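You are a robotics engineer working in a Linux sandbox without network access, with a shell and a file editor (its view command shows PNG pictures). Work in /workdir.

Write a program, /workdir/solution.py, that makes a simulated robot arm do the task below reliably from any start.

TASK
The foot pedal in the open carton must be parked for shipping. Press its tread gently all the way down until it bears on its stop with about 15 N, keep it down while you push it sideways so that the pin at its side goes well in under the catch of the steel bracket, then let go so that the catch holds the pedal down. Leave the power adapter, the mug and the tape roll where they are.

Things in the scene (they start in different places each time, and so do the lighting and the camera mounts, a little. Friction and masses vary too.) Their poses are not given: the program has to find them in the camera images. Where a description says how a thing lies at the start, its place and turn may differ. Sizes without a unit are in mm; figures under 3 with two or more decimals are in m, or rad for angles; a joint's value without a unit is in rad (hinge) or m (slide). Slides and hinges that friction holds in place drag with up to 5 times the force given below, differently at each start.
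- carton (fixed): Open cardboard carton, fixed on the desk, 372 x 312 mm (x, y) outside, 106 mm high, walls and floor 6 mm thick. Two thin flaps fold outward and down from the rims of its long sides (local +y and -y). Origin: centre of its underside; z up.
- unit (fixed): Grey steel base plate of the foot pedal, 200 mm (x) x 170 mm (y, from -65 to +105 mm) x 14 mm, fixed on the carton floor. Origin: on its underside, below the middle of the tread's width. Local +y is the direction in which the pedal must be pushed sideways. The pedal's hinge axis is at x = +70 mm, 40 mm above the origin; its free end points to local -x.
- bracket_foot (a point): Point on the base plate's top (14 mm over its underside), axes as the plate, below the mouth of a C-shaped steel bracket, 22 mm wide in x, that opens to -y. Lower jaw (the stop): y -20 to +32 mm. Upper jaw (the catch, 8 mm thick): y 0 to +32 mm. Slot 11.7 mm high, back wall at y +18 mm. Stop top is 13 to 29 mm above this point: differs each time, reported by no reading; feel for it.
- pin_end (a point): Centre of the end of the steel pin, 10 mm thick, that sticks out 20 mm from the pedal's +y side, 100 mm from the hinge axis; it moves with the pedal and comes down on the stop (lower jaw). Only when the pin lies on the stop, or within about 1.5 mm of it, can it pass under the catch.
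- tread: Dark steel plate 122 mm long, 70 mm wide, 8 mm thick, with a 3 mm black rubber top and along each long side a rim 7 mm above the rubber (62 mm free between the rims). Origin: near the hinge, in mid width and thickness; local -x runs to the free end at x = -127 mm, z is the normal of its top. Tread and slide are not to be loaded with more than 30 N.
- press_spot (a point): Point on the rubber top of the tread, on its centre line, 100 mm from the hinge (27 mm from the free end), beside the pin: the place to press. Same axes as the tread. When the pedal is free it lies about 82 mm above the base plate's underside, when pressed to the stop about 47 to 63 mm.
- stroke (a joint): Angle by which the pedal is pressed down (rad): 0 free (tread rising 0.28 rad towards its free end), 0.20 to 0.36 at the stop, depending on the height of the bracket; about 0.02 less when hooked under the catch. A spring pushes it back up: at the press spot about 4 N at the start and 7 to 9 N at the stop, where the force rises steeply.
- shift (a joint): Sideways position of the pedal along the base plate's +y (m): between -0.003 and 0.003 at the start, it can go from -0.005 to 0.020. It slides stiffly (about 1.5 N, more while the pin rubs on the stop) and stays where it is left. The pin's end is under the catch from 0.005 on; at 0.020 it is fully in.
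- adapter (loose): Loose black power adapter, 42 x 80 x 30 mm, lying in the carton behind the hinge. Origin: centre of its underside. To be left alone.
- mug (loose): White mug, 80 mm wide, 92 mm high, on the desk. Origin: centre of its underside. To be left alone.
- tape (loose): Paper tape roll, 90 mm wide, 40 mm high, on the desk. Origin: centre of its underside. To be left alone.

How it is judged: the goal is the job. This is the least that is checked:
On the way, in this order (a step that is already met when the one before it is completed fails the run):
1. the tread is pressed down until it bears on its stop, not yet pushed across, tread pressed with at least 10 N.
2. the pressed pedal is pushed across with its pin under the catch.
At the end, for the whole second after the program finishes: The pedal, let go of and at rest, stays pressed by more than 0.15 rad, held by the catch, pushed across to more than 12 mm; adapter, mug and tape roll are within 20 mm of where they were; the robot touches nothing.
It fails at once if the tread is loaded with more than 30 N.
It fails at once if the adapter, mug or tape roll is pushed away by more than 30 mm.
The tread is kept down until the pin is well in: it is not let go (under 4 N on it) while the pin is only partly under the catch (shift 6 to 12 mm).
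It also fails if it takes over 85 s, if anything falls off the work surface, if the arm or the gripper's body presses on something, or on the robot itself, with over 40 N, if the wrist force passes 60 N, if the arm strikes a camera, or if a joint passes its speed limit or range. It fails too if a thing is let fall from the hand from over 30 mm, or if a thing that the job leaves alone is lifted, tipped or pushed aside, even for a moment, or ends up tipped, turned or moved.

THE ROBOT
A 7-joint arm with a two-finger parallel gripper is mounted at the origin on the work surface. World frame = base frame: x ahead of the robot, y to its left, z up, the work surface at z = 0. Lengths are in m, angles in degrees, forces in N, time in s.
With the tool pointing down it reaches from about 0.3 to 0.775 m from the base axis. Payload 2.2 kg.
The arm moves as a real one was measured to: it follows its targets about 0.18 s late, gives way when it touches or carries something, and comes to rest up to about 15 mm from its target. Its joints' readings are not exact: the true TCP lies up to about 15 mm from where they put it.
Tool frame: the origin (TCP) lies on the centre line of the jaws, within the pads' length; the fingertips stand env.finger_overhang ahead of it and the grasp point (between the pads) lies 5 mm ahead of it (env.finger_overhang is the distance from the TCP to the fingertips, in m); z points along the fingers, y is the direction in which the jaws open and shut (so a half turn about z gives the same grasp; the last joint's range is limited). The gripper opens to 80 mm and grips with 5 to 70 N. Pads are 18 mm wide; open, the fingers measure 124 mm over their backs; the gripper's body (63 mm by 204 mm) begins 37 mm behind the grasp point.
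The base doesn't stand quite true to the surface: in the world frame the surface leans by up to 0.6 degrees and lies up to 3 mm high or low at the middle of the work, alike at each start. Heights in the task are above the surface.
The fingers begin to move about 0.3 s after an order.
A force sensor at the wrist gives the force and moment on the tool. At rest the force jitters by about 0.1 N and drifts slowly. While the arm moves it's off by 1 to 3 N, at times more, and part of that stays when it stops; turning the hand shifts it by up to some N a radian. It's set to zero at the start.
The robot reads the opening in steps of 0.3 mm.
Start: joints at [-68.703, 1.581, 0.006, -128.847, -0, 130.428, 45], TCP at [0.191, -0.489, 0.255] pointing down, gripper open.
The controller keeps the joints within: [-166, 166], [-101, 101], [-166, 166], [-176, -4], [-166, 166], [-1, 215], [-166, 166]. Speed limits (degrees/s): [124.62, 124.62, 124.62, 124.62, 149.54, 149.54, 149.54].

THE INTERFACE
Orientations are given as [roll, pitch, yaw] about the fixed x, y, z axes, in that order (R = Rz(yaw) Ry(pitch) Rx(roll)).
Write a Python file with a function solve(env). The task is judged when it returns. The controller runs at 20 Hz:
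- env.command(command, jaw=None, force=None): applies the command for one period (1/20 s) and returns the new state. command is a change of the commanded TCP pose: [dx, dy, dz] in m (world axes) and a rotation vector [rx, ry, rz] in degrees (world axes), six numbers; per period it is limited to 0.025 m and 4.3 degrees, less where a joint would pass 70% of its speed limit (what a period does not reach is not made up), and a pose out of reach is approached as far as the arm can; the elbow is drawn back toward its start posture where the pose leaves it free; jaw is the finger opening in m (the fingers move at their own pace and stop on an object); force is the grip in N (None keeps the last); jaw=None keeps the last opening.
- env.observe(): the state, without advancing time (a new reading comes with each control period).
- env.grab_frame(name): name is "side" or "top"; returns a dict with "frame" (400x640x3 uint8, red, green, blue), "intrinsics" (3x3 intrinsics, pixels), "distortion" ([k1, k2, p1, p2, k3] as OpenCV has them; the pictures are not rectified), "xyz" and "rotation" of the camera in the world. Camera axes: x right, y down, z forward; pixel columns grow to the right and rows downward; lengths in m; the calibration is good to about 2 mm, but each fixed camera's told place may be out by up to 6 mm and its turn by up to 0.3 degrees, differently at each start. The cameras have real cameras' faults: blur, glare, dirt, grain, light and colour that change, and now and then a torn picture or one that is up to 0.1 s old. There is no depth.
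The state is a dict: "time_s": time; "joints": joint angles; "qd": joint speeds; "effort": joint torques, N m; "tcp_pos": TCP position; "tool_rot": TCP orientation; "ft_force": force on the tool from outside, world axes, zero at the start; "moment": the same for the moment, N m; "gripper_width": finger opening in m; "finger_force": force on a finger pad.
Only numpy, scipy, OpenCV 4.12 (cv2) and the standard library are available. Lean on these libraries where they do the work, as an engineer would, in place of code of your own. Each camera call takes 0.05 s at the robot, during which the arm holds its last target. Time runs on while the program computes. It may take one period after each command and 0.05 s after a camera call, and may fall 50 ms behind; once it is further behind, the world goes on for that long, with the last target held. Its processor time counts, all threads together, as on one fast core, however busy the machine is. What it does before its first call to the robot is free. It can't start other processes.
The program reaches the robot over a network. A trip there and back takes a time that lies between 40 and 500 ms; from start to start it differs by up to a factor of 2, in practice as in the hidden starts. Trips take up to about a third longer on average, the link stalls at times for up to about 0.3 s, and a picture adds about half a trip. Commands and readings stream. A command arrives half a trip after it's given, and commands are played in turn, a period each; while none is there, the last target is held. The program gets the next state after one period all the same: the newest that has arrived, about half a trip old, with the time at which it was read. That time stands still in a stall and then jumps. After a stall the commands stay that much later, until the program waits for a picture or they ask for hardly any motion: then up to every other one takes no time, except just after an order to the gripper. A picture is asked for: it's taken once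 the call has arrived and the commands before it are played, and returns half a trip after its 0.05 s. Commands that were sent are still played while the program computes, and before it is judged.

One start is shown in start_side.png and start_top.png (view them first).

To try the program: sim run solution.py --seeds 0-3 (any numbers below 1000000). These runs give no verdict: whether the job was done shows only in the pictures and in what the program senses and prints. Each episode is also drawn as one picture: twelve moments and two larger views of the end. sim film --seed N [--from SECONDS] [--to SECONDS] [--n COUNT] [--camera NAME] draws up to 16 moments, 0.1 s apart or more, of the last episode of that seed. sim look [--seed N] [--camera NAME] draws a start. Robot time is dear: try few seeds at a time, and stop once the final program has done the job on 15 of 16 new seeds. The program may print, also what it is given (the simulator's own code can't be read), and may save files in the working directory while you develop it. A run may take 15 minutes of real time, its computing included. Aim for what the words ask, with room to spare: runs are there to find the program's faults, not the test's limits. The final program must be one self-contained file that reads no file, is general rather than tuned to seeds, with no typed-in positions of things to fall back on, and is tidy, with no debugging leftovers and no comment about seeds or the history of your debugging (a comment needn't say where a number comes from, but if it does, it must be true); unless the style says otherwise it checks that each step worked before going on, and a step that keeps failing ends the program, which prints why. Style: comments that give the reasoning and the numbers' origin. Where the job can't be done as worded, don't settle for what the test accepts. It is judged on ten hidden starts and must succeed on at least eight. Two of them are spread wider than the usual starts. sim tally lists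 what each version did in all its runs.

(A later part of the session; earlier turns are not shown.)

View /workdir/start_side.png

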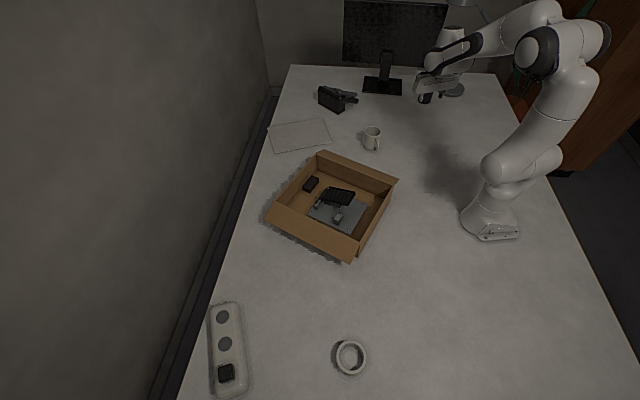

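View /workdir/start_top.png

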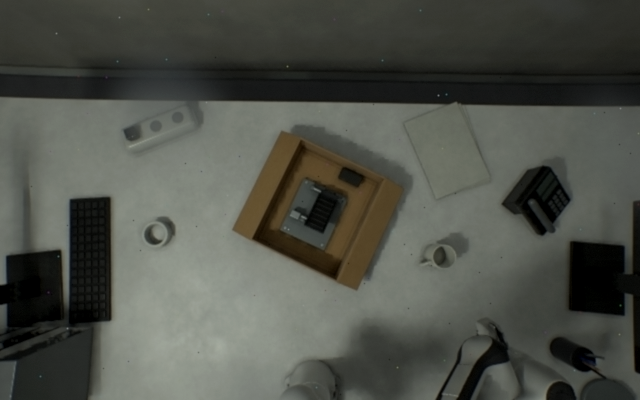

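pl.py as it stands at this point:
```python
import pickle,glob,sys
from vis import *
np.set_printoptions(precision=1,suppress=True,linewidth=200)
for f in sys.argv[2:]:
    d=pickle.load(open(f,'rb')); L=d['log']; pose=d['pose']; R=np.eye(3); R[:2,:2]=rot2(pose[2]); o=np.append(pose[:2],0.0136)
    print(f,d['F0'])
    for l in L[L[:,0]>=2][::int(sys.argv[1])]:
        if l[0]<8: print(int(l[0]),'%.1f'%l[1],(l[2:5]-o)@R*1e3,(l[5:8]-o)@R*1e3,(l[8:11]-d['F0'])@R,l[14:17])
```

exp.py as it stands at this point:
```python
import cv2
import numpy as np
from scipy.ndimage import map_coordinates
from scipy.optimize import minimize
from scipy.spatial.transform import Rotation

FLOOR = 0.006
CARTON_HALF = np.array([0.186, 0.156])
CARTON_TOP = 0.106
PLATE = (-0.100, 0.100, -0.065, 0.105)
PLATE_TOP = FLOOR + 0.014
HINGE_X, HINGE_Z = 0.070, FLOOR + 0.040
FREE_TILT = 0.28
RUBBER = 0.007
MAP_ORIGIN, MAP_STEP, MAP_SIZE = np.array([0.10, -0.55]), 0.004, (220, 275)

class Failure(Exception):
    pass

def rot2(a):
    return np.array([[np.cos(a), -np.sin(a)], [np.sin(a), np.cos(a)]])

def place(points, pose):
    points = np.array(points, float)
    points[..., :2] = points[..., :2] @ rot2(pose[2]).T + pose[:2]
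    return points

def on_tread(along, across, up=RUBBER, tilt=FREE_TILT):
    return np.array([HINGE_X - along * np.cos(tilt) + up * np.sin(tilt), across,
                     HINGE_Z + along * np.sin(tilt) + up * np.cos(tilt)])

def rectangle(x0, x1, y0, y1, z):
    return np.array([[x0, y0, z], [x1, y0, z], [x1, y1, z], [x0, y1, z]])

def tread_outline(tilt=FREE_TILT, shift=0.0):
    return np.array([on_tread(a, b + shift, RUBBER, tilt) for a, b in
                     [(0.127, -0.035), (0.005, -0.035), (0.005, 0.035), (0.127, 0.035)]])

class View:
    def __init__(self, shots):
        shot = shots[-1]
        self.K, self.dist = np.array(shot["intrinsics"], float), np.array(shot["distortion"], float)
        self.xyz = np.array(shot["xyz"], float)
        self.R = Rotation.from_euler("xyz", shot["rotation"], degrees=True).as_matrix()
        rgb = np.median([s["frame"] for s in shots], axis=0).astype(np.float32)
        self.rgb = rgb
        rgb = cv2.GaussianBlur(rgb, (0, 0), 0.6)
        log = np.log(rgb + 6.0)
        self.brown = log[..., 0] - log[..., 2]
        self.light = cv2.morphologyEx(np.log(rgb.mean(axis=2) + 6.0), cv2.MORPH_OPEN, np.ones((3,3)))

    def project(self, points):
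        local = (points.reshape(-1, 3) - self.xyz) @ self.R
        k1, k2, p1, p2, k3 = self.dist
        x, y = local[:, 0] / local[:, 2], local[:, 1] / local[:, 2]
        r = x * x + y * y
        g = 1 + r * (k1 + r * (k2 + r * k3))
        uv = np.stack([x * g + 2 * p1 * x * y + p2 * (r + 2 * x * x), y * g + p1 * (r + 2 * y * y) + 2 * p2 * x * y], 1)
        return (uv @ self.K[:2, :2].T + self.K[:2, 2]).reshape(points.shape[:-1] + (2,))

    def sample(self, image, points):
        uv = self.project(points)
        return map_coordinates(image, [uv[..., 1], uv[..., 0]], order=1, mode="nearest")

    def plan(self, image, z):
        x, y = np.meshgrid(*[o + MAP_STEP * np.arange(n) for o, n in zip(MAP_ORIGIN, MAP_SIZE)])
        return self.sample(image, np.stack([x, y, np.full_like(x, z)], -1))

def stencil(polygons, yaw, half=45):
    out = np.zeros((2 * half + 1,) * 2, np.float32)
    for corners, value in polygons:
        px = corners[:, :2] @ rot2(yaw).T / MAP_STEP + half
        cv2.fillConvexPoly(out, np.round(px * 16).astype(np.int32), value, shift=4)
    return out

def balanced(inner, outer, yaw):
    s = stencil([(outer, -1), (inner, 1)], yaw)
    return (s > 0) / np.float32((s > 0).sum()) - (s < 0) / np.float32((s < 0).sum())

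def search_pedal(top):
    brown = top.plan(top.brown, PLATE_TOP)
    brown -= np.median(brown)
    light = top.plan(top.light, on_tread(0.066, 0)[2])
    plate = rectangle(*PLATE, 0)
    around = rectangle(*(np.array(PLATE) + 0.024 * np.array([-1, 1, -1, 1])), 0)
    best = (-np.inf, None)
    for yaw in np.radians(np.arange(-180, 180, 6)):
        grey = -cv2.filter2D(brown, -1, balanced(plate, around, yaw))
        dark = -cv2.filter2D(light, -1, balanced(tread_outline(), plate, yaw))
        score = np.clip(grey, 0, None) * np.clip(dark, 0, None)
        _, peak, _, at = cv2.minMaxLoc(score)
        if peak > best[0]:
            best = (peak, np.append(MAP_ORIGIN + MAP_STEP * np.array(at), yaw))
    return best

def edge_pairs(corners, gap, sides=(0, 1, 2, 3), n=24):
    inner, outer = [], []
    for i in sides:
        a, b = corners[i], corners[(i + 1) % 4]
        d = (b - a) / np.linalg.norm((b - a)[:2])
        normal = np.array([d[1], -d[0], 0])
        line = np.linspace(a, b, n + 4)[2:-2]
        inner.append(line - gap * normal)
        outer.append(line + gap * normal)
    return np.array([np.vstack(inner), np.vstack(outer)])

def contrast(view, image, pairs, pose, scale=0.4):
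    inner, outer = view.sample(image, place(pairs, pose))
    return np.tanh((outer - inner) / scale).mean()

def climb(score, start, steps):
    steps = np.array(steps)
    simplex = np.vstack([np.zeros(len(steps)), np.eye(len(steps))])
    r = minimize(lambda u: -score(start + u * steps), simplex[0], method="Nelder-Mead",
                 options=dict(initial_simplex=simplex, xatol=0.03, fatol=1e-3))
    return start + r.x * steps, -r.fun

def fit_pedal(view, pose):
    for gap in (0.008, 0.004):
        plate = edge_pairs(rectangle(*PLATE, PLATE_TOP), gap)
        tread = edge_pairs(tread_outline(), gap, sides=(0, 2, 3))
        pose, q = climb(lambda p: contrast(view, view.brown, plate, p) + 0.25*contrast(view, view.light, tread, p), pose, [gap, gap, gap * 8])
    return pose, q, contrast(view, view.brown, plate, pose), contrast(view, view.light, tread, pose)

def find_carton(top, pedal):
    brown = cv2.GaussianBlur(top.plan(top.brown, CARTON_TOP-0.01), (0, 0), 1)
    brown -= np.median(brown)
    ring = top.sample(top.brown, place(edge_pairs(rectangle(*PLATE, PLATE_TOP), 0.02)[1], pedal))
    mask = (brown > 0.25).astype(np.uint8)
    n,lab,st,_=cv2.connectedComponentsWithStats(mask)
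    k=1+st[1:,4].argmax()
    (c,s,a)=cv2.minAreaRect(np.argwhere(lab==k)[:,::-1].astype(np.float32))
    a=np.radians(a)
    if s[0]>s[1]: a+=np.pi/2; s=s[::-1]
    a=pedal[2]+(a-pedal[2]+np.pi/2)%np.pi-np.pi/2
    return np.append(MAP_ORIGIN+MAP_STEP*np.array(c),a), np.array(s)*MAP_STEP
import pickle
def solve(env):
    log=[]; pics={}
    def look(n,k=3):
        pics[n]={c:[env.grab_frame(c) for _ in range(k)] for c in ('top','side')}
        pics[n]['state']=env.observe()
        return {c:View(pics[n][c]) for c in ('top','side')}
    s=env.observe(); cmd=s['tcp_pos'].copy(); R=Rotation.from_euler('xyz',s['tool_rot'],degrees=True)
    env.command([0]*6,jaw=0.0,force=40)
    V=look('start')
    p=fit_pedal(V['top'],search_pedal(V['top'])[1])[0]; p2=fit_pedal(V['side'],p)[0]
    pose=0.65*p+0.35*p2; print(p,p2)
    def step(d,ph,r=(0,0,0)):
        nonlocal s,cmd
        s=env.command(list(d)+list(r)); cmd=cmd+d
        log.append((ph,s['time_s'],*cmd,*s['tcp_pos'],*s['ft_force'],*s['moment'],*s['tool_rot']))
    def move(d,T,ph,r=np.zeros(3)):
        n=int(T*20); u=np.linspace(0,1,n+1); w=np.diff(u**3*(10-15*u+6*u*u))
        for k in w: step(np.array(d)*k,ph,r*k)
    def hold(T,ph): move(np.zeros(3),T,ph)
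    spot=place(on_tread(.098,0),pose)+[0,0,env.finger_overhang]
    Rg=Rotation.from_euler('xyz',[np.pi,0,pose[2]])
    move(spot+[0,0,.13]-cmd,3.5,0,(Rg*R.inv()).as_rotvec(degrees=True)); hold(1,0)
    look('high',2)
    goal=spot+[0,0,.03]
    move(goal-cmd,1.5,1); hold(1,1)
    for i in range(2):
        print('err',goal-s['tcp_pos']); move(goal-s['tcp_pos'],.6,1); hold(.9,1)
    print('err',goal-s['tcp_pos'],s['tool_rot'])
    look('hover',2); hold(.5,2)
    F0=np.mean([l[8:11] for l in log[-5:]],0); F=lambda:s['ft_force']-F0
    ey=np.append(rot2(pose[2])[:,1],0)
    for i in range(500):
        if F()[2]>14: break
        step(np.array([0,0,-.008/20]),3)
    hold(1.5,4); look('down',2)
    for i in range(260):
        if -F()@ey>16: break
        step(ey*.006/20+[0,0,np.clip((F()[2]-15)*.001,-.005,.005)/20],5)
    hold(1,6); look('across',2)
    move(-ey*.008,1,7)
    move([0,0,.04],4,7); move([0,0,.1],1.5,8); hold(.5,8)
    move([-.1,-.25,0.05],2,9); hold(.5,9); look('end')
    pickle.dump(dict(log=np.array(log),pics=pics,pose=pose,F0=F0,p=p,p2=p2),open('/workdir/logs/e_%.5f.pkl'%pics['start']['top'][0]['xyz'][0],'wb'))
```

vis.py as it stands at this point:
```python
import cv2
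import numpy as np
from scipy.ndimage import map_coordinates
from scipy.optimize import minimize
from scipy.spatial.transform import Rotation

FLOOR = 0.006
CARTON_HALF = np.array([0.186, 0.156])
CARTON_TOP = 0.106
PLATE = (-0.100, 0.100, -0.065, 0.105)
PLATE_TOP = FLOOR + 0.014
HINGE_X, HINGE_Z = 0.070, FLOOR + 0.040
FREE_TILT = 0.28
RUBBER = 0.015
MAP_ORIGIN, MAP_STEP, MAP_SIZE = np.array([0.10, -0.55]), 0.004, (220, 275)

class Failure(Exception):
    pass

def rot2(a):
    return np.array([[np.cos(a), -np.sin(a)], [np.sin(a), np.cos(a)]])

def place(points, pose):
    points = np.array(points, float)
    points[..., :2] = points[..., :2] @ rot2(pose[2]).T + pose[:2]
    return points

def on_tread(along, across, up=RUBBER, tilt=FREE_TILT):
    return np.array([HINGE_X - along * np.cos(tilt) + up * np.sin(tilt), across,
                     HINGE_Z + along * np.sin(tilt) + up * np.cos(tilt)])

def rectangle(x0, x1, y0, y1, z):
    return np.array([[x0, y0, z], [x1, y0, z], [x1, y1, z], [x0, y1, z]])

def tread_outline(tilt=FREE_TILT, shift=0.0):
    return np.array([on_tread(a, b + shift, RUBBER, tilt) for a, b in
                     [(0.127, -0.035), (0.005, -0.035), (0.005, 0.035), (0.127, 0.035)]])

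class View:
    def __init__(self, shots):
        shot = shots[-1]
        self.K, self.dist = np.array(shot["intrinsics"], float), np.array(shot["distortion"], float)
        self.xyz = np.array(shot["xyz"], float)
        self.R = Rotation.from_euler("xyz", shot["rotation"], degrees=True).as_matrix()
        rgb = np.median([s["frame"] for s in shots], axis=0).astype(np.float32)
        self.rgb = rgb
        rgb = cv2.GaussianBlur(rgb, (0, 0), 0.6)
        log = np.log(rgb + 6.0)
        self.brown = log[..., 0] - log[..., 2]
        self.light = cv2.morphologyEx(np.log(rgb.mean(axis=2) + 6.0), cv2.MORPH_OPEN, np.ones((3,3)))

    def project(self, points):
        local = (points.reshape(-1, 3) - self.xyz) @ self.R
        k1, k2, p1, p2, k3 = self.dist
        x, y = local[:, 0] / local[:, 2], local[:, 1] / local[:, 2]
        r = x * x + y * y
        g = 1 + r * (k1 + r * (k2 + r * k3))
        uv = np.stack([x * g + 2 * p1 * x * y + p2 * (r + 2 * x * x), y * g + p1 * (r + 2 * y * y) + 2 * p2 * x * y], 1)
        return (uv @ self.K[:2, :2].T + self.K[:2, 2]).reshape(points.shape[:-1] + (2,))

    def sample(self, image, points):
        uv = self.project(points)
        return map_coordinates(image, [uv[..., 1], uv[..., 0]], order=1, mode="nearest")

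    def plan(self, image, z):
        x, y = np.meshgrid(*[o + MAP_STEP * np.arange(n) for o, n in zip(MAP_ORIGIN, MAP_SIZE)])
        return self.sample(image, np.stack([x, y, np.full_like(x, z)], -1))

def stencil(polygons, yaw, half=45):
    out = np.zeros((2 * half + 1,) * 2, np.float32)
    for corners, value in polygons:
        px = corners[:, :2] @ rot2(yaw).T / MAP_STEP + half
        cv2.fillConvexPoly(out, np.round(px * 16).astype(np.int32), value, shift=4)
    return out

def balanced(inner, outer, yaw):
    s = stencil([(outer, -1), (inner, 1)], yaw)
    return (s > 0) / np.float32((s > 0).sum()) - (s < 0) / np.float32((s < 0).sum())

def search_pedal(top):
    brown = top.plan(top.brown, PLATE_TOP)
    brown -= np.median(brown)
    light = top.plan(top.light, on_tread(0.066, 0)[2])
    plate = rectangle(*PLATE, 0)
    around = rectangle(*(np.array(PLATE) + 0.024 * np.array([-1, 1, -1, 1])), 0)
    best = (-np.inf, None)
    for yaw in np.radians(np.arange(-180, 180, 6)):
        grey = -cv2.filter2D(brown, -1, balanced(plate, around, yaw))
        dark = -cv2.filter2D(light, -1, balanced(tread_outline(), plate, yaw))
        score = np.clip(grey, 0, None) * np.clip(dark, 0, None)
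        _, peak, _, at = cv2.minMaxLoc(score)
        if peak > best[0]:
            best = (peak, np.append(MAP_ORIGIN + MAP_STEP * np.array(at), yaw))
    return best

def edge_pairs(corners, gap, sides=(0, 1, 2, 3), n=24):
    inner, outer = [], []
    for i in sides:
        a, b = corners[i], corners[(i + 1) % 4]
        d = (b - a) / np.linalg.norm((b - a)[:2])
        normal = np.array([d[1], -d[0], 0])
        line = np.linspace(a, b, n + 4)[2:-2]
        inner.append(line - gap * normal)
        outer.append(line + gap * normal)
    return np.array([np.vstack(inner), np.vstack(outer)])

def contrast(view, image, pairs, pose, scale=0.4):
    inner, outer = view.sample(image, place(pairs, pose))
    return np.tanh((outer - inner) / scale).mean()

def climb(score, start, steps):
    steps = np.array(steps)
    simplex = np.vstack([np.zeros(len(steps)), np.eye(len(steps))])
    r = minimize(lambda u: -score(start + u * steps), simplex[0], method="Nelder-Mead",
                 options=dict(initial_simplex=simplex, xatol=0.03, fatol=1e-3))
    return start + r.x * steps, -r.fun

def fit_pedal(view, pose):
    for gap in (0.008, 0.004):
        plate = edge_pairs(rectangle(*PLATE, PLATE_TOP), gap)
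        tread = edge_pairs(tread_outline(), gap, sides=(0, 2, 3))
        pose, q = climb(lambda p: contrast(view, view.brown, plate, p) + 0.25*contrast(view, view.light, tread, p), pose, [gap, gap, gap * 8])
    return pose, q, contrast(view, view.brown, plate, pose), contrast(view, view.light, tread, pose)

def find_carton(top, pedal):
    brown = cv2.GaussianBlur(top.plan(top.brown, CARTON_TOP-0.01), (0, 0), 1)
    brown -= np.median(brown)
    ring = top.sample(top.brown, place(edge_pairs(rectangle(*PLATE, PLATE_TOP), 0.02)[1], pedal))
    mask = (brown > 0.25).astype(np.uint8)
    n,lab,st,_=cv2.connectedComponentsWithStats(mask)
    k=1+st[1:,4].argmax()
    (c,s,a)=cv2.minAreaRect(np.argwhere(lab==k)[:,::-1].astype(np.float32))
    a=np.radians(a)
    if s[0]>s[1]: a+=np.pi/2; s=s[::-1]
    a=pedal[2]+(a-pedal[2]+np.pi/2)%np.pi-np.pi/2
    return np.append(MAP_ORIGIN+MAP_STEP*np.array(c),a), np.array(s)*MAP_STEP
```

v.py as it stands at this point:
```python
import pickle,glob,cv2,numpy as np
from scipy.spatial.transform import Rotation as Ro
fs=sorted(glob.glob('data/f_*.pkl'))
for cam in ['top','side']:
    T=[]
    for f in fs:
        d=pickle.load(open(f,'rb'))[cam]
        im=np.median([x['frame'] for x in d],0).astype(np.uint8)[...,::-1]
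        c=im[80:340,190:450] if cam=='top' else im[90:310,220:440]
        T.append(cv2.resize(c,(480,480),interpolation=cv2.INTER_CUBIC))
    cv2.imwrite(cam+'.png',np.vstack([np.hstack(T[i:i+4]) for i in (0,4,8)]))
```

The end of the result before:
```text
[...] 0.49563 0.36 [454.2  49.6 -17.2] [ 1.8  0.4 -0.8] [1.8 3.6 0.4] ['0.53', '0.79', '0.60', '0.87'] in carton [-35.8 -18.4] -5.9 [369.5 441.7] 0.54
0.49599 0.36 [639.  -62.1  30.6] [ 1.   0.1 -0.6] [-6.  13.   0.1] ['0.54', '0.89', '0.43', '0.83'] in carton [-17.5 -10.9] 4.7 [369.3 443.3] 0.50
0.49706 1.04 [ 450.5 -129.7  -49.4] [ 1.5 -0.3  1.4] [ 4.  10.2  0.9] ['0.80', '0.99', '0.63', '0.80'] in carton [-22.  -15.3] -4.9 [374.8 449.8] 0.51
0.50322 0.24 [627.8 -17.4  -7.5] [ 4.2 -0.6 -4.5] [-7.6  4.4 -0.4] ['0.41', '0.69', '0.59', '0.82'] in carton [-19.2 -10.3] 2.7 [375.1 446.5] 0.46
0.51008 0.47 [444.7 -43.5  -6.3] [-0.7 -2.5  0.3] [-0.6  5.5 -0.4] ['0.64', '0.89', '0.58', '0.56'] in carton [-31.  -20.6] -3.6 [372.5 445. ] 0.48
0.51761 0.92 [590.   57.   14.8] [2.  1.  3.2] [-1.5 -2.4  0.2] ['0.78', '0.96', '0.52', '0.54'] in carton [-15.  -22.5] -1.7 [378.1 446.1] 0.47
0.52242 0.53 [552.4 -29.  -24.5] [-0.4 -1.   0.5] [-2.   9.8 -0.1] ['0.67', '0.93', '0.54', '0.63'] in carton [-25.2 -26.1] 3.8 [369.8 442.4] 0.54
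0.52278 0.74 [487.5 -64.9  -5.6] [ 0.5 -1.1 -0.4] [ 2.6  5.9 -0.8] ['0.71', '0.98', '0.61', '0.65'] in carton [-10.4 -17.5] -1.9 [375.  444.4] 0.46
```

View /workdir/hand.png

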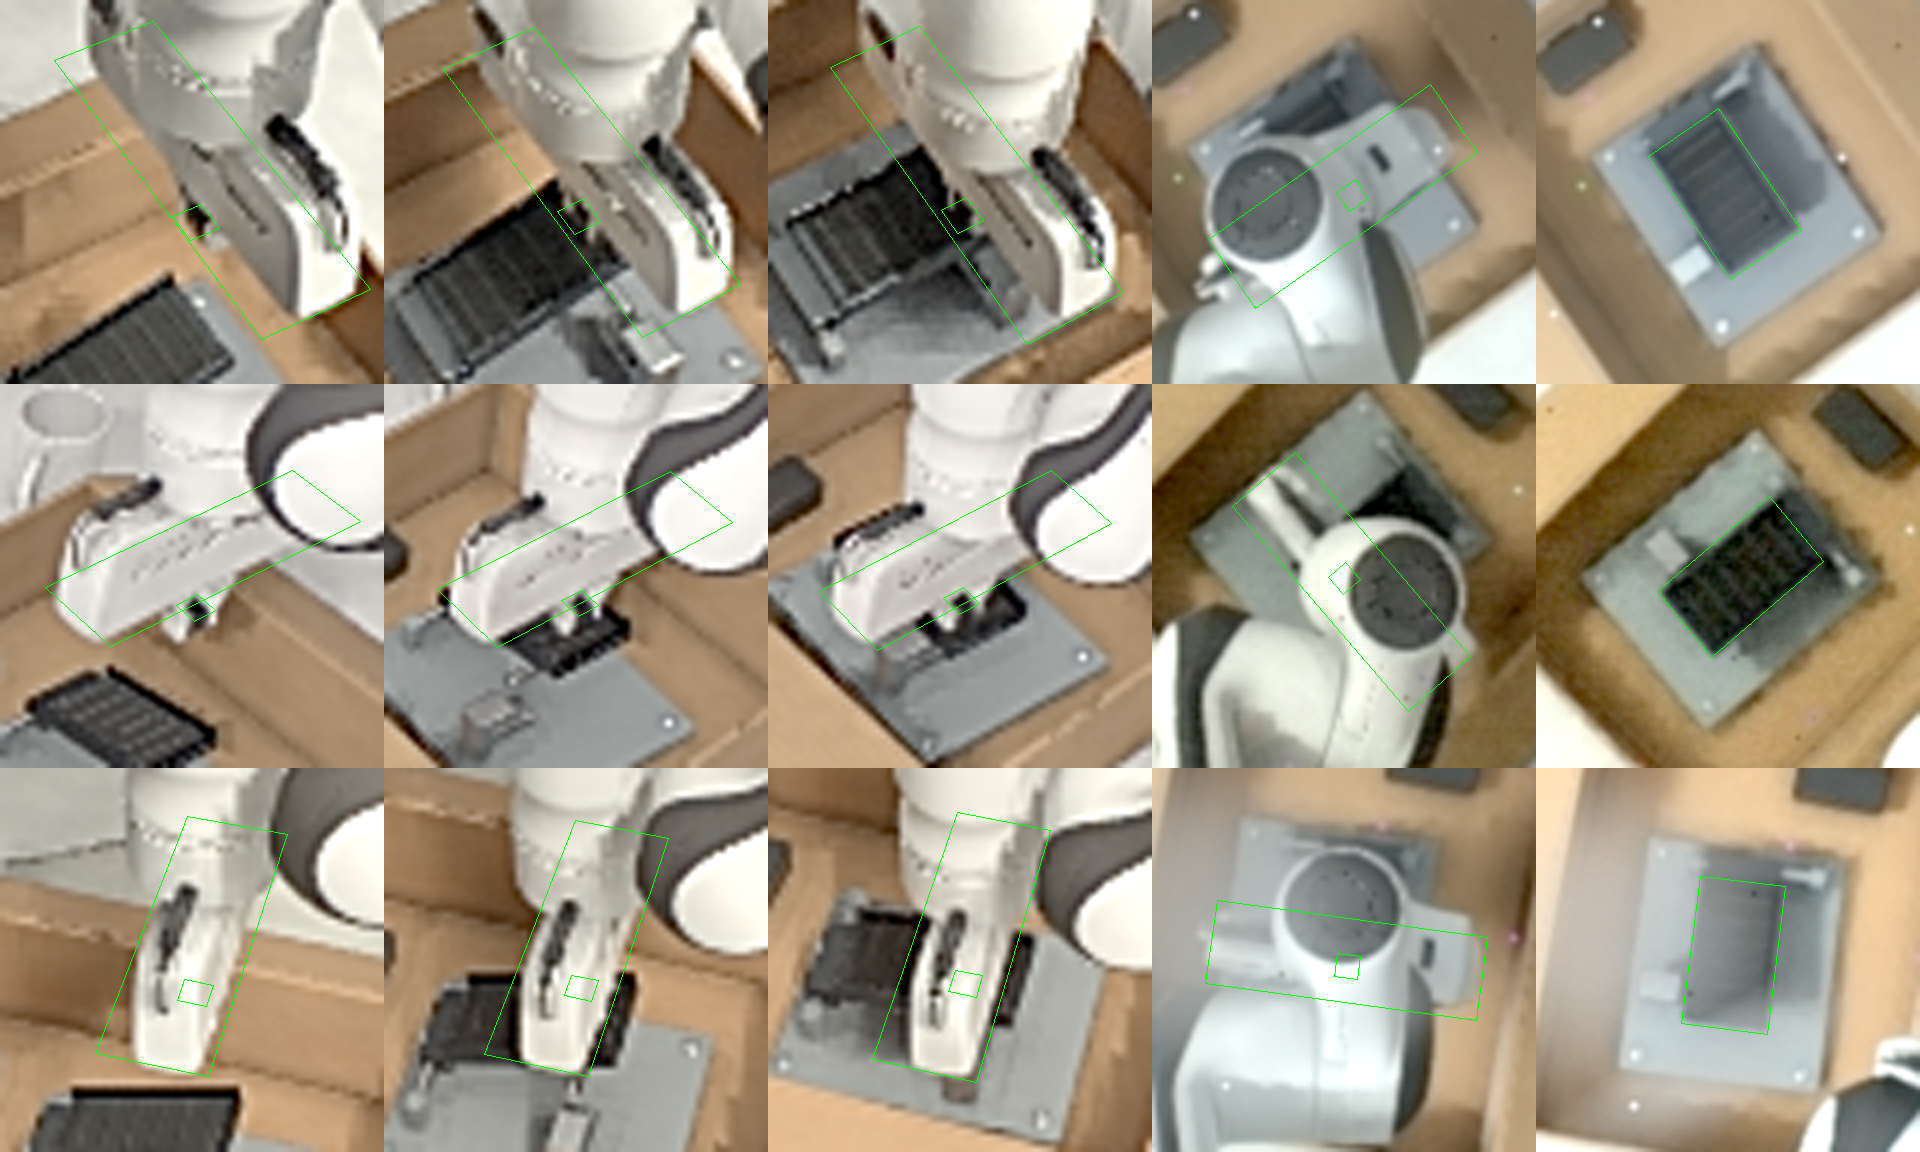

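```bash
cd /workdir; python3 - <<'E'
s=open('exp.py').read()
a=s.index("    for i in range(500):"); b=s.index("    pickle.dump")
s=s[:a]+'''    for i in range(500):
        if F()[2]>3.5: break
        step(np.array([0,0,-.012/20]),3)
    for i in range(200):
        if F()@ey>12: break
        step(-ey*.010/20,5)
    hold(1,6); move(ey*.035,1,8); move([0,0,.1],1.5,8)
'''+s[b:].replace('logs/e_','logs/r_')
s=s.replace("look('high',2)","").replace("look('hover',2); ","")
open('exp2.py','w').write(s)
E
sim run exp2.py --seeds 0-2 | grep -v err; python3 pl.py 8 logs/r_* | grep -v '^[23]'
```

```text
seed 0: ran (25.12 s, 0.4 s of it while the program computed)
  peaks (forces smoothed over 0.04 s; joint_speed as a share of its limit): {'wrist_N': 13.32, 'joint_speed': 0.2}
  printed:
    [ 0.62862544 -0.01749259 -0.13033659] [ 0.6209279  -0.01947785 -0.13361217]
seed 1: ran (25.99 s, 0.33 s of it while the program computed)
  peaks (forces smoothed over 0.04 s; joint_speed as a share of its limit): {'wrist_N': 13.86, 'joint_speed': 0.34}
  printed:
    [0.48842938 0.17894675 0.58229626] [0.49388435 0.17249994 0.58288831]
seed 2: ran (25.3 s, 0.38 s of it while the program computed)
  peaks (forces smoothed over 0.04 s; joint_speed as a share of its limit): {'wrist_N': 14.61, 'joint_speed': 0.17}
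  printed:
    [ 0.4505796  -0.13011812 -0.86007229] [ 0.45191408 -0.12413603 -0.8542378 ]
seed 0 drawn, picture: /workdir/pics/film_18_0.png
seed 1 drawn, picture: /workdir/pics/film_18_1.png
seed 2 drawn, picture: /workdir/pics/film_18_2.png
3 run
logs/r_0.48564.pkl [0.2 0.5 0.1]
5 14.7 [-24.4  -1.9  84.1] [-23.1  -0.3  93.2] [-1.8  1.1  4.4] [179.5   0.5  33.7]
5 15.1 [-24.4  -5.9  84.1] [-23.4  -0.9  92.6] [-1.5  2.1  4.4] [179.5   0.5  33.5]
5 15.5 [-24.4  -9.9  84.1] [-23.4  -1.7  92.5] [-0.8  2.9  4.1] [179.6   0.5  33.3]
5 15.9 [-24.4 -13.9  84.1] [-23.1  -3.3  92.3] [0.  3.7 3.4] [179.5   0.3  33.1]
5 16.3 [-24.4 -17.9  84.1] [-23.1  -5.7  92.3] [1.  3.7 3. ] [179.4   0.1  32.9]
5 16.7 [-24.4 -21.9  84.1] [-23.5  -8.6  92.3] [1.3 3.5 3.4] [179.4   0.   32.9]
5 17.1 [-24.4 -25.9  84.1] [-24.2 -11.6  92.3] [1.4 3.3 3. ] [179.3  -0.   32.9]
5 17.5 [-24.4 -29.9  84.1] [-25.  -15.4  92.3] [1.6 3.3 3.2] [179.3  -0.   32.9]
5 17.9 [-24.4 -33.9  84.1] [-25.4 -19.3  92.2] [1.6 3.4 3.7] [179.3  -0.1  32.9]
5 18.3 [-24.4 -37.9  84.1] [-25.6 -23.2  92.1] [1.1 3.5 3.7] [179.3  -0.1  32.9]
5 18.7 [-24.4 -41.9  84.1] [-25.6 -26.6  92. ] [0.3 4.4 3.8] [179.3  -0.1  32.9]
5 19.1 [-24.4 -45.9  84.1] [-25.7 -27.1  91.6] [0.4 5.7 3.5] [179.4  -0.1  33. ]
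5 19.5 [-24.4 -49.9  84.1] [-25.7 -29.1  91.5] [-0.   6.3  3.5] [179.4  -0.1  33.1]
5 19.9 [-24.4 -53.9  84.1] [-25.8 -33.2  91.4] [0.3 6.5 3.7] [179.4  -0.2  33.1]
5 20.3 [-24.4 -57.9  84.1] [-25.8 -34.4  91. ] [-0.2  8.8  3.8] [179.5  -0.2  33.2]
5 20.7 [-24.4 -61.9  84.1] [-25.9 -35.   90.7] [-0.4 10.4  4.4] [179.5  -0.2  33.3]
6 21.1 [-24.4 -65.4  84.1] [-25.9 -35.6  90.4] [-0.7 12.2  4.4] [179.6  -0.1  33.4]
6 21.5 [-24.4 -65.4  84.1] [-25.9 -35.9  90.2] [-0.5 13.3  4.3] [179.7  -0.   33.5]
6 21.9 [-24.4 -65.4  84.1] [-25.9 -36.   90.2] [-0.4 13.4  4.5] [179.7  -0.   33.5]
logs/r_0.49706.pkl [ 0.2 -0.2  0.2]
5 14.6 [-22.4  -4.8  84.1] [-22.9   0.1  92.3] [-2.7 -0.6  4.2] [179.9   0.5 -48.5]
5 14.9 [-22.4  -8.8  84.1] [-23.1  -0.5  91.7] [-2.7  0.9  4.6] [179.9   0.4 -48.5]
5 15.4 [-22.4 -12.8  84.1] [-22.9  -1.3  91.3] [-2.8  2.4  4.9] [180.    0.2 -48.6]
5 15.8 [-22.4 -16.8  84.1] [-21.5  -2.9  91.2] [-2.   3.   4.5] [-179.9    0.   -48.9]
5 16.1 [-22.4 -20.8  84.1] [-20.4  -5.1  90.9] [-1.3  3.1  4.2] [-179.9   -0.1  -49.1]
5 16.6 [-22.4 -24.8  84.1] [-19.7  -7.7  90.2] [-0.2  3.5  4. ] [-179.9   -0.2  -49.4]
5 16.9 [-22.4 -28.8  84.1] [-20.1 -10.3  89. ] [-0.6  3.4  4.5] [-179.9   -0.2  -49.7]
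5 17.4 [-22.4 -32.8  84.1] [-20.4 -13.1  87.9] [-1.9  3.9  4.5] [180.   -0.1 -49.9]
5 17.8 [-22.4 -36.8  84.1] [-19.9 -16.7  86.8] [-1.2  3.4  3.9] [180.   -0.1 -49.9]
5 18.1 [-22.4 -40.8  84.1] [-18.6 -20.1  86.4] [-0.5  3.9  4.2] [180.   -0.2 -49.9]
5 18.6 [-22.4 -44.8  84.1] [-17.5 -24.1  86.4] [-0.7  4.2  3.7] [-180.    -0.3  -49.9]
5 18.9 [-22.4 -48.8  84.1] [-16.8 -27.   86.6] [-0.3  5.7  3.9] [-179.9   -0.4  -49.8]
5 19.4 [-22.4 -52.8  84.1] [-16.6 -27.5  87.1] [-0.3  7.3  3.6] [-179.8   -0.5  -49.6]
5 19.8 [-22.4 -56.8  84.1] [-16.4 -28.   87.5] [-0.5  9.1  3.7] [-179.7   -0.7  -49.4]
5 20.1 [-22.4 -60.8  84.1] [-16.2 -28.5  87.8] [-0.4 11.4  3.1] [-179.6   -0.9  -49.2]
6 20.6 [-22.4 -62.8  84.1] [-16.  -29.   88.3] [-0.6 13.6  3.3] [-179.5   -1.1  -49. ]
6 20.9 [-22.4 -62.8  84.1] [-15.9 -29.2  88.6] [-0.7 14.2  3.1] [-179.4   -1.2  -48.9]
6 21.4 [-22.4 -62.8  84.1] [-15.9 -29.2  88.6] [-0.8 14.2  3.2] [-179.4   -1.2  -48.9]
logs/r_0.50322.pkl [-0.7 -0.2 -0. ]
5 14.4 [-23.7  -0.8  85.6] [-22.2   0.2  96.9] [-1.4 -0.1  3.9] [179.2   0.4  -8.3]
5 14.8 [-23.7  -4.8  85.6] [-22.7  -0.1  95.6] [-1.5  0.8  4.4] [179.2   0.4  -8.3]
5 15.2 [-23.7  -8.8  85.6] [-22.8  -0.7  95.4] [-2.   2.   4.5] [179.3   0.4  -8.3]
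5 15.6 [-23.7 -12.8  85.6] [-22.8  -1.4  95.3] [-1.5  2.9  4.3] [179.4   0.4  -8.2]
5 16.0 [-23.7 -16.8  85.6] [-21.5  -3.8  95.7] [-0.2  3.8  3.5] [179.4   0.1  -8.2]
5 16.4 [-23.7 -20.8  85.6] [-20.7  -7.   95.6] [0.2 2.9 3.7] [179.3  -0.1  -8.2]
5 16.8 [-23.7 -24.8  85.6] [-20.1 -10.4  95.6] [0.3 3.8 3.4] [179.3  -0.1  -8.1]
5 17.2 [-23.7 -28.8  85.6] [-19.6 -14.7  95.6] [0.6 3.6 3.6] [179.3  -0.2  -8.1]
5 17.6 [-23.7 -32.8  85.6] [-19.3 -18.7  95.6] [0.4 3.5 2.7] [179.3  -0.2  -8.1]
5 18.0 [-23.7 -36.8  85.6] [-19.2 -20.5  95.5] [0.1 4.6 3.9] [179.3  -0.2  -8.1]
5 18.4 [-23.7 -40.8  85.6] [-19.2 -24.4  95.2] [0.6 5.2 3.7] [179.4  -0.1  -8.1]
5 18.8 [-23.7 -44.8  85.6] [-19.2 -24.7  95.2] [0.2 6.4 3.7] [179.5  -0.1  -8. ]
5 19.2 [-23.7 -48.8  85.6] [-19.1 -25.3  95.2] [0.6 8.3 3.6] [179.6  -0.1  -7.9]
5 19.6 [-23.7 -52.8  85.6] [-19.  -25.8  95.3] [ 0.6 10.1  3.5] [179.7  -0.1  -7.8]
5 20.0 [-23.7 -56.8  85.6] [-18.9 -26.3  95.3] [ 0.4 11.6  3.6] [179.8  -0.2  -7.7]
6 20.4 [-23.7 -57.3  85.6] [-18.8 -26.7  95.3] [ 0.2 12.9  3.9] [179.9  -0.2  -7.6]
6 20.8 [-23.7 -57.3  85.6] [-18.8 -26.7  95.3] [ 0.2 13.1  3.8] [179.9  -0.2  -7.6]
```

```bash
cd /workdir; cat > solution.py <<'E'
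"""Park the foot pedal: press it onto its stop, push its pin under the catch, let go.

The two fixed cameras find the pedal to a few millimetres. The closed fingertips then
do the job by feel, because neither the stop's height nor the hand's true place is
known well enough to go by position. Units are m, N, s and rad unless said otherwise.
"""
import cv2
import numpy as np
from scipy.ndimage import map_coordinates
from scipy.optimize import minimize
from scipy.spatial.transform import Rotation

# Geometry from the task description: x and y in the base plate's frame, z above the desk.
FLOOR = 0.006                            # carton floor = the plate's underside
PLATE = np.array([-0.100, 0.100, -0.065, 0.105])
PLATE_CENTRE = np.array([0.0, 0.020, 0.0])
PLATE_TOP = FLOOR + 0.014
HINGE_X, HINGE_Z = 0.070, FLOOR + 0.040
FREE_TILT = 0.28                         # the stroke is 0.20 to 0.36, so pressed is about level
RUBBER = 0.015                           # above the hinge: the level press spot is at 55 mm, not 40
PRESS_RADIUS = 0.100
LOWEST_STOP = FLOOR + 0.047              # height of the press spot at the lowest stop
FULL_SHIFT = 0.020

# Plan view in which the plate is sought: the arm's reach ahead of it, at about pixel size.
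MAP_ORIGIN, MAP_STEP, MAP_SIZE = np.array([0.10, -0.55]), 0.004, (220, 275)

PERIOD = 0.05
POSE_ERROR = 0.020       # 15 mm for the arm's readings, the rest for cameras and desk
PRESS_FORCE = 15.0
MAX_SIDE_FORCE = 15.0    # the slide drags with up to 7.5 N plus the pin's rubbing
MAX_LOAD = 26.0          # back off before the tread's limit of 30 N
DEADLINE = 77.0          # leaves time to lift off within the 85 s
ATTEMPT_TIME = 36.0      # measured length of one attempt, rounded up

# Speed per newton of force error along the plate's x, y and z. The arm measures about
# 1, 0.4 and 0.8 N/mm in these directions, so each loop closes at 0.6 to 0.8 per second:
# slow enough to stay calm with 0.5 s of network and 0.18 s of arm lag.
FORCE_GAIN = np.array([0.0008, 0.0015, 0.0010])
MAX_FEEL_SPEED = 0.012
PUSH_SPEED = 0.007


class Failure(Exception):
    """A step did not work; the message says why."""


# ---------------------------------------------------------------- model of the pedal

def turn(yaw):
    return Rotation.from_euler("z", yaw).as_matrix()


def place(points, pose):
    """Plate frame to world, for a plate at pose = (x, y, yaw)."""
    return points @ turn(pose[2]).T + [pose[0], pose[1], 0.0]


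def on_tread(along, across, tilt):
    """Point(s) of the rubber, `along` the tread from the hinge."""
    c, s = np.cos(tilt), np.sin(tilt)
    return np.stack([HINGE_X - along * c + RUBBER * s, across, HINGE_Z + along * s + RUBBER * c], -1)


def rectangle(x0, x1, y0, y1, z=0.0):
    """Corners, anticlockwise, so that sides 0 to 3 face -y, +x, +y and -x."""
    return np.array([[x0, y0, z], [x1, y0, z], [x1, y1, z], [x0, y1, z]])


def tread_outline(tilt, shift=0.0):
    along, across, _ = rectangle(0.127, 0.005, -0.035, 0.035).T
    return on_tread(along, across + shift, tilt)


def edge_probes(corners, sides, gap):
    """Points just inside and just outside an outline: shape (2, sides, points, 3)."""
    inside, outside = [], []
    for i in sides:
        a, b = corners[i], corners[(i + 1) % 4]
        normal = np.cross(b - a, [0, 0, 1])
        normal *= gap / np.linalg.norm(normal)
        line = np.linspace(a, b, 28)[2:-2]      # blur rounds off the corners
        inside.append(line - normal)
        outside.append(line + normal)
    return np.array([inside, outside])


# ---------------------------------------------------------------- vision

class View:
    """One camera's picture, as two cues that are sampled at world points."""

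    def __init__(self, shots):
        shot = shots[-1]
        self.intrinsics = np.array(shot["intrinsics"], float)
        self.distortion = np.array(shot["distortion"], float)
        self.xyz = np.array(shot["xyz"], float)
        self.axes = Rotation.from_euler("xyz", shot["rotation"], degrees=True).as_matrix()
        # The median drops a torn frame. Logarithms make differences independent of the
        # light's strength and colour; the offset keeps grain in black parts from blowing up.
        rgb = np.median([s["frame"] for s in shots], axis=0).astype(np.float32)
        rgb = cv2.GaussianBlur(rgb, (0, 0), 0.6) + 6.0
        self.brown = np.log(rgb[..., 0] / rgb[..., 2])      # cardboard against steel
        # Tread against plate. The opening removes thin glints from its ribs and rims.
        self.light = cv2.morphologyEx(np.log(rgb.mean(axis=2)), cv2.MORPH_OPEN, np.ones((3, 3)))

    def sample(self, image, points):
        local = (points.reshape(-1, 3) - self.xyz) @ self.axes
        uv = cv2.projectPoints(local, np.zeros(3), np.zeros(3), self.intrinsics, self.distortion)[0]
        u, v = uv.reshape(-1, 2).T
        return map_coordinates(image, [v, u], order=1, mode="nearest").reshape(points.shape[:-1])

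    def contrast(self, image, probes, pose):
        """Mean step up across an outline, -1 to 1; saturating, so no single spot dominates."""
        inside, outside = self.sample(image, place(probes, pose))
        return np.tanh((outside - inside) / 0.4).mean()


def look(env):
    return [View([env.grab_frame(name) for _ in range(3)]) for name in ("top", "side")]


def search_plate(view):
    """Rough pose, up to a half turn, of the grey rectangle with cardboard on all four sides."""
    x, y = np.meshgrid(*[o + MAP_STEP * np.arange(n) for o, n in zip(MAP_ORIGIN, MAP_SIZE)])
    plan = view.sample(view.brown, np.stack([x, y, np.full_like(x, PLATE_TOP)], -1))
    plan = cv2.GaussianBlur(plan, (0, 0), 1.0)
    probes = edge_probes(rectangle(*PLATE), range(4), gap=0.010)
    half = 42                                   # cells; covers the probes at any turn
    best, best_pose = -np.inf, None
    for yaw in np.radians(np.arange(-90, 90, 5)):
        cells = np.round(probes @ turn(yaw).T / MAP_STEP).astype(int) + half
        steps = []
        for side in range(4):
            kernel = np.zeros((2 * half + 1,) * 2, np.float32)
            for points, sign in zip(cells[:, side], (-1, 1)):
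                np.add.at(kernel, (points[:, 1], points[:, 0]), sign)
            steps.append(cv2.filter2D(plan, -1, kernel))
        # The weakest side decides: a patch of desk beside the carton has two good sides at most.
        _, peak, _, cell = cv2.minMaxLoc(np.min(steps, axis=0))
        if peak > best:
            best, best_pose = peak, np.append(MAP_ORIGIN + MAP_STEP * np.array(cell), yaw)
    return best_pose


def fit_plate(view, pose):
    """Slide the plate's outline onto its colour edge. Returns the pose and the contrast."""
    to_camera = (view.xyz - place(PLATE_CENTRE, pose)) @ turn(pose[2])
    facing = np.array([-to_camera[1], to_camera[0], to_camera[1], -to_camera[0]]) > 0.1
    for gap in (0.009, 0.004):                  # wide to catch the edge, narrow to place it
        probes = edge_probes(rectangle(*PLATE, PLATE_TOP), range(4), gap)
        probes[:, facing, :, 2] = FLOOR         # where a flank shows, the steel ends at its foot
        simplex = pose + np.vstack([np.zeros(3), np.diag([gap, gap, gap / PLATE[1]])])
        fit = minimize(lambda p: -view.contrast(view.brown, probes, p), pose, method="Nelder-Mead",
                       options={"initial_simplex": simplex, "xatol": 3e-4, "fatol": 1e-3})
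        pose = fit.x
    return pose, -fit.fun


def half_turned(pose):
    """The other pose that has the same plate outline."""
    return np.append(place(2 * PLATE_CENTRE, pose)[:2], pose[2] + np.pi)


def tread_lightness(view, pose):
    along, across = np.meshgrid(np.linspace(0.015, 0.120, 16), np.linspace(-0.030, 0.030, 10))
    return view.sample(view.light, place(on_tread(along, across, FREE_TILT), pose)).mean()


def locate_pedal(views):
    """Pose of the plate as each camera sees it (their calibration errors differ)."""
    for searcher in views:                      # the side camera steps in if the top one is dazzled
        rough = search_plate(searcher)
        poses, contrasts = zip(*[fit_plate(view, rough) for view in views])
        # The black tread lies off the plate's centre, which settles the half turn.
        darker = sum(tread_lightness(v, half_turned(p)) - tread_lightness(v, p)
                     for v, p in zip(views, poses))
        apart = np.linalg.norm(poses[0][:2] - poses[1][:2])
        # Clear pictures give contrasts of 0.3 to 0.8; each calibration is out by up to 12 mm.
        if np.mean(contrasts) > 0.2 and apart < 0.030 and abs(darker) > 0.15:
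            return [p if darker > 0 else half_turned(p) for p in poses]
    raise Failure("the cameras do not show the pedal clearly")


def measure_shift(views, poses, tilt):
    """Sideways position of the tread on its plate. Calibration errors cancel within a view."""
    shifts = np.arange(-0.005, 0.0255, 0.001)
    scores = [sum(v.contrast(v.light, edge_probes(tread_outline(tilt, s), (0, 2), 0.005), p)
                  for v, p in zip(views, poses)) for s in shifts]
    return min(shifts[np.argmax(scores)], FULL_SHIFT)


# ---------------------------------------------------------------- arm

class Arm:
    """Streams commands and keeps the fingertips' position and force in the plate's frame."""

    def __init__(self, env, pose):
        self.env, self.pose, self.axes = env, pose, turn(pose[2])
        self.state = env.observe()
        self.zero = np.zeros(3)
        self.tips, self.forces = [], []
        self.wait(3)

    def step(self, move, spin=(0.0, 0.0, 0.0)):
        self.state = self.env.command([*(self.axes @ move), *spin])
        origin = [self.pose[0], self.pose[1], self.env.finger_overhang]     # the hand points down
        self.tips.append((self.state["tcp_pos"] - origin) @ self.axes)
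        self.forces.append(self.state["ft_force"] @ self.axes)

    @property
    def tip(self):
        return self.tips[-1]

    @property
    def force(self):
        return np.mean(self.forces[-3:], axis=0) - self.zero

    def moved(self, seconds):
        """How far the tips have ranged along each axis in the last so many seconds."""
        return np.ptp(self.tips[-round(seconds / PERIOD):], axis=0)

    def wait(self, periods):
        for _ in range(periods):
            self.step(np.zeros(3))

    def settle(self):
        """Wait out the longest lag (0.7 s), then until the readings are still."""
        self.wait(14)
        for _ in range(30):
            if self.moved(0.3).max() < 0.0005:
                break
            self.wait(1)

    def glide(self, move, spin=np.zeros(3)):
        """Free move with a cosine speed profile. Mean speeds of 0.25 m/s and 45 degrees/s
        keep the joints below the share of their limit at which commands are cut short."""
        seconds = max(np.linalg.norm(move) / 0.25, np.linalg.norm(spin) / 45.0) + 0.5
        progress = (1 - np.cos(np.linspace(0, np.pi, round(seconds / PERIOD) + 1))) / 2
        for share in np.diff(progress):
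            self.step(share * move, share * spin)

    def feel(self, side=None, down=PRESS_FORCE, push=0.0):
        """One period of force control: press with `down`, and along y either push with the
        force `side` or advance at the speed `push`.

        The rubber grips the fingers and its path is an arc, so in contact the hand also
        yields along x. Otherwise 9 N builds up there and uses up the grip needed for pushing.
        """
        if self.state["time_s"] > DEADLINE:
            raise Failure("out of time")
        if np.linalg.norm(self.force) > MAX_LOAD:
            raise Failure("the load on the tread is too high")
        speed = FORCE_GAIN * (self.force - [0.0, -(side or 0.0), down])
        if self.force[2] < 2.0:
            speed[0] = 0.0
        if side is None:
            speed[1] = push
        self.step(np.clip(speed, -MAX_FEEL_SPEED, MAX_FEEL_SPEED) * PERIOD)


def periods(seconds):
    return range(round(seconds / PERIOD))


# ---------------------------------------------------------------- steps of the job

def approach(arm, shift):
    """Bring the closed fingertips to rest above the press spot and zero the force there."""
    # The closed tips measure 28 mm across, leaving 17 mm to either rim. The aim is 2 mm to -y,
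    # because brushing the +y rim would push the pin over the catch before it is down.
    hover = on_tread(PRESS_RADIUS, shift - 0.002, FREE_TILT) + [0, 0, POSE_ERROR + 0.012]
    # The hand's long side goes across the tread, where the carton leaves it room. Of the two
    # such turns, the one nearer the arm's bearing keeps the last joint well in its range.
    bearing = np.arctan2(arm.pose[1], arm.pose[0])
    yaw = bearing + (arm.pose[2] - bearing + np.pi / 2) % np.pi - np.pi / 2
    now = Rotation.from_euler("xyz", arm.state["tool_rot"], degrees=True)
    spin = (Rotation.from_euler("xyz", [np.pi, 0, yaw]) * now.inv()).as_rotvec(degrees=True)
    descent = np.array([0, 0, -0.080])          # travel well above carton and mug
    arm.glide(hover - descent - arm.tip, spin)
    arm.glide(descent)
    for _ in range(4):                          # the arm stops short of its target: make that up
        arm.settle()
        if np.linalg.norm(hover - arm.tip) < 0.003:
            break
        arm.glide(hover - arm.tip)
    if np.linalg.norm(hover - arm.tip) > 0.008:
        raise Failure("the arm does not reach the point above the tread")
    arm.zero = np.mean(arm.forces[-6:], axis=0)


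def press(arm):
    """Press until the tread stands still under 15 N. The spring gives 9 N at most, so that is
    the stop. The speed falls with the force error, so the tread arrives gently."""
    for _ in periods(20):
        arm.feel()
        if arm.tip[2] < LOWEST_STOP - POSE_ERROR:
            raise Failure("the fingers went past the lowest place for the stop")
        if abs(arm.force[2] - PRESS_FORCE) < 0.8 and arm.moved(0.7)[2] < 0.0005:
            return
    raise Failure("the tread does not come to rest on its stop")


def push_across(arm, shift):
    """Push along +y with the tread held down, until the slide is felt to reach its end.

    The end is a standstill after the full travel, with the force 3 N over the slide's drag;
    pushing harder only skids the fingers. Should they skid earlier, the rim takes them along.
    """
    start, needed = arm.tip[1], FULL_SHIFT - shift - 0.004
    drag = []
    # If the pin butts against the catch it is not quite down: ease off, then press harder.
    for down in (PRESS_FORCE, PRESS_FORCE + 3.0):
        for _ in periods(18):
            arm.feel(down=down, push=PUSH_SPEED)
            travel, side = arm.tip[1] - start, -arm.force[1]
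            if 0.005 < travel < needed:
                drag.append(side)
            if travel > 0.060:                  # whole slide (25 mm) plus rim to rim (34 mm)
                raise Failure("the fingers slid off the tread")
            # The loaded arm creeps on by about 1 mm/s even when the tips stand still.
            at_end = bool(drag) and side > np.median(drag) + 3.0 and arm.moved(1.0)[1] < 0.002
            if travel > needed and (at_end or side > MAX_SIDE_FORCE):
                return
            if side > MAX_SIDE_FORCE:
                break
        ease_off(arm, PRESS_FORCE + 3.0)
    raise Failure("the pedal does not go across")


def ease_off(arm, down=PRESS_FORCE):
    """Unwind the arm's sideways spring, which would fling the fingers against the rim on
    lifting. Some push is left, so that a sensor error cannot draw the pin back out."""
    for _ in periods(6):
        if -arm.force[1] < 2.0:
            break
        arm.feel(side=0.5, down=down)


def let_go(arm):
    """Rise until the load is gone. True if the catch held: the tread then follows the fingers
    for about 2 mm, whereas a free one follows for 20 mm or more with at least 4 N."""
    bottom = arm.tip[2]
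    for _ in periods(8):
        if arm.force[2] < 2.0:
            break
        arm.feel(side=0.5, down=-5.0)
    return arm.tip[2] - bottom < 0.012


def withdraw(arm, home):
    """Straight up out of the carton, then back to where the arm hides nothing from the cameras."""
    rise = np.array([0, 0, home[2] - arm.tip[2]])
    move = home - arm.tip - rise
    arm.glide(rise)
    arm.glide(move)
    arm.wait(6)


def park(env):
    env.command([0.0] * 6, jaw=0.0, force=40.0)     # firmly closed, the fingers are one pusher
    for tries_left in (2, 1, 0):
        try:
            poses = locate_pedal(look(env))
            break
        except Failure:
            if not tries_left:
                raise
    # The top camera counts for more: in the slanted side view, height errors move things too.
    arm = Arm(env, 0.7 * poses[0] + 0.3 * poses[1])
    home, shift = arm.tip, 0.0

    while True:
        problem, held = None, False
        try:
            approach(arm, shift)
            press(arm)
            print(f"on the stop with {arm.force[2]:.1f} N")
            push_across(arm, shift)
            print(f"pushed across with {-arm.force[1]:.1f} N")
            ease_off(arm)
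            held = let_go(arm)
        except Failure as failure:
            problem = str(failure)
        withdraw(arm, home)
        shift = measure_shift(look(env), poses, 0.0 if held else FREE_TILT)
        # Fully in is 20 mm; the pictures tell it to about a pixel, 3.5 mm.
        if held and shift > 0.014:
            print(f"parked: the catch holds the pedal, seen {shift * 1000:.0f} mm across")
            return
        problem = problem or ("the pin is not well in" if held else "the catch did not hold")
        if env.observe()["time_s"] + ATTEMPT_TIME > DEADLINE:
            raise Failure(problem)
        print(f"trying again: {problem}")


def solve(env):
    try:
        park(env)
    except Failure as failure:
        print(f"stopped: {failure}")
E
cat > v4.py <<'E'
import pickle,glob,time,sys
from solution import *
np.set_printoptions(precision=1,suppress=True,linewidth=200)
k=np.array([1e3,1e3,57.3])
for f in sorted(glob.glob('data/f_*.pkl')):
    d=pickle.load(open(f,'rb')); t=time.process_time()
    V=[View(d[c][:3]) for c in ('top','side')]
    P=locate_pedal(V); t=time.process_time()-t
    print(f[7:14],P[0]*k,(P[1]-P[0])*k,'sidesearch',(search_plate(V[1])-P[0])*k,['%.2f %.2f'%(fit_plate(v,p)[1],tread_lightness(v,half_turned(p))-tread_lightness(v,p)) for v,p in zip(V,P)],'shift %.0f'%(1e3*measure_shift(V,P,FREE_TILT)),'%.2f'%t)
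for f in sorted(glob.glob('logs/e_*.pkl')):
    d=pickle.load(open(f,'rb'))['pics']
    P=locate_pedal([View(d['start'][c]) for c in ('top','side')]); V=[View(d['end'][c]) for c in ('top','side')]
    print(measure_shift(V,P,0),measure_shift(V[:1],P[:1],0),measure_shift(V[1:],P[1:],0))
E
python3 v4.py
```

```text
0.48249 [595.8  75.   -9. ] [2.6 1.3 0.1] sidesearch [-3.8  3.  -6. ] ['0.65 0.47', '0.58 0.17'] shift 6 0.61
0.48564 [487.3 177.3  32.4] [ 6.1 -7.9  1.2] sidesearch [ 8.7 -3.3  2.6] ['0.58 0.65', '0.74 0.44'] shift 3 0.54
0.48669 [555.9 -75.4 -28.9] [ 3.3 -0.9 -0.3] sidesearch [ 0.1  5.4 -6.1] ['0.74 1.03', '0.65 0.36'] shift 1 0.50
0.49257 [597.9 -82.2 -35.7] [12.8 -7.3  0.9] sidesearch [ 6.1 -3.8 -4.3] ['0.32 0.22', '0.49 0.20'] shift 1 0.52
0.49563 [453.8  48.9 -17.3] [ 1.3 -2.   1. ] sidesearch [ 2.2 -2.9 -2.7] ['0.53 0.49', '0.60 0.45'] shift 6 0.54
0.49599 [639.3 -62.7  30.6] [ 0.9 -3.5 -1.1] sidesearch [4.7 4.7 4.4] ['0.54 0.55', '0.49 0.12'] shift 20 0.51
0.49706 [ 450.3 -129.8  -49.4] [1.9 2.5 0.8] sidesearch [ 1.7  7.8 -0.6] ['0.80 1.05', '0.62 0.36'] shift 7 0.52
0.50322 [628.2 -17.5  -7.3] [-8.2 -4.3 -1. ] sidesearch [-16.2  -0.5  -7.7] ['0.41 0.52', '0.57 0.43'] shift 0 0.60
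0.51008 [444.9 -43.5  -6.3] [-1.4 -4.8 -0.9] sidesearch [-12.9  -2.5  -8.7] ['0.64 0.61', '0.58 0.27'] shift 2 0.66
0.51761 [590.   57.4  15. ] [-1.4 -7.4 -0.3] sidesearch [10.  -7.4  5. ] ['0.78 0.88', '0.55 0.29'] shift 3 0.66
0.52242 [552.4 -28.5 -24.6] [-2.3  4.5 -0.5] sidesearch [-4.4  6.5 -5.4] ['0.67 0.71', '0.54 0.33'] shift 2 0.68
0.52278 [487.3 -65.1  -5.7] [ 2.2 -3.7 -0.7] sidesearch [ 4.7 -0.9 -4.3] ['0.71 0.96', '0.64 0.33'] shift 4 0.70
0.02 0.02 0.02
0.02 0.019 0.02
0.02 0.02 0.02
```

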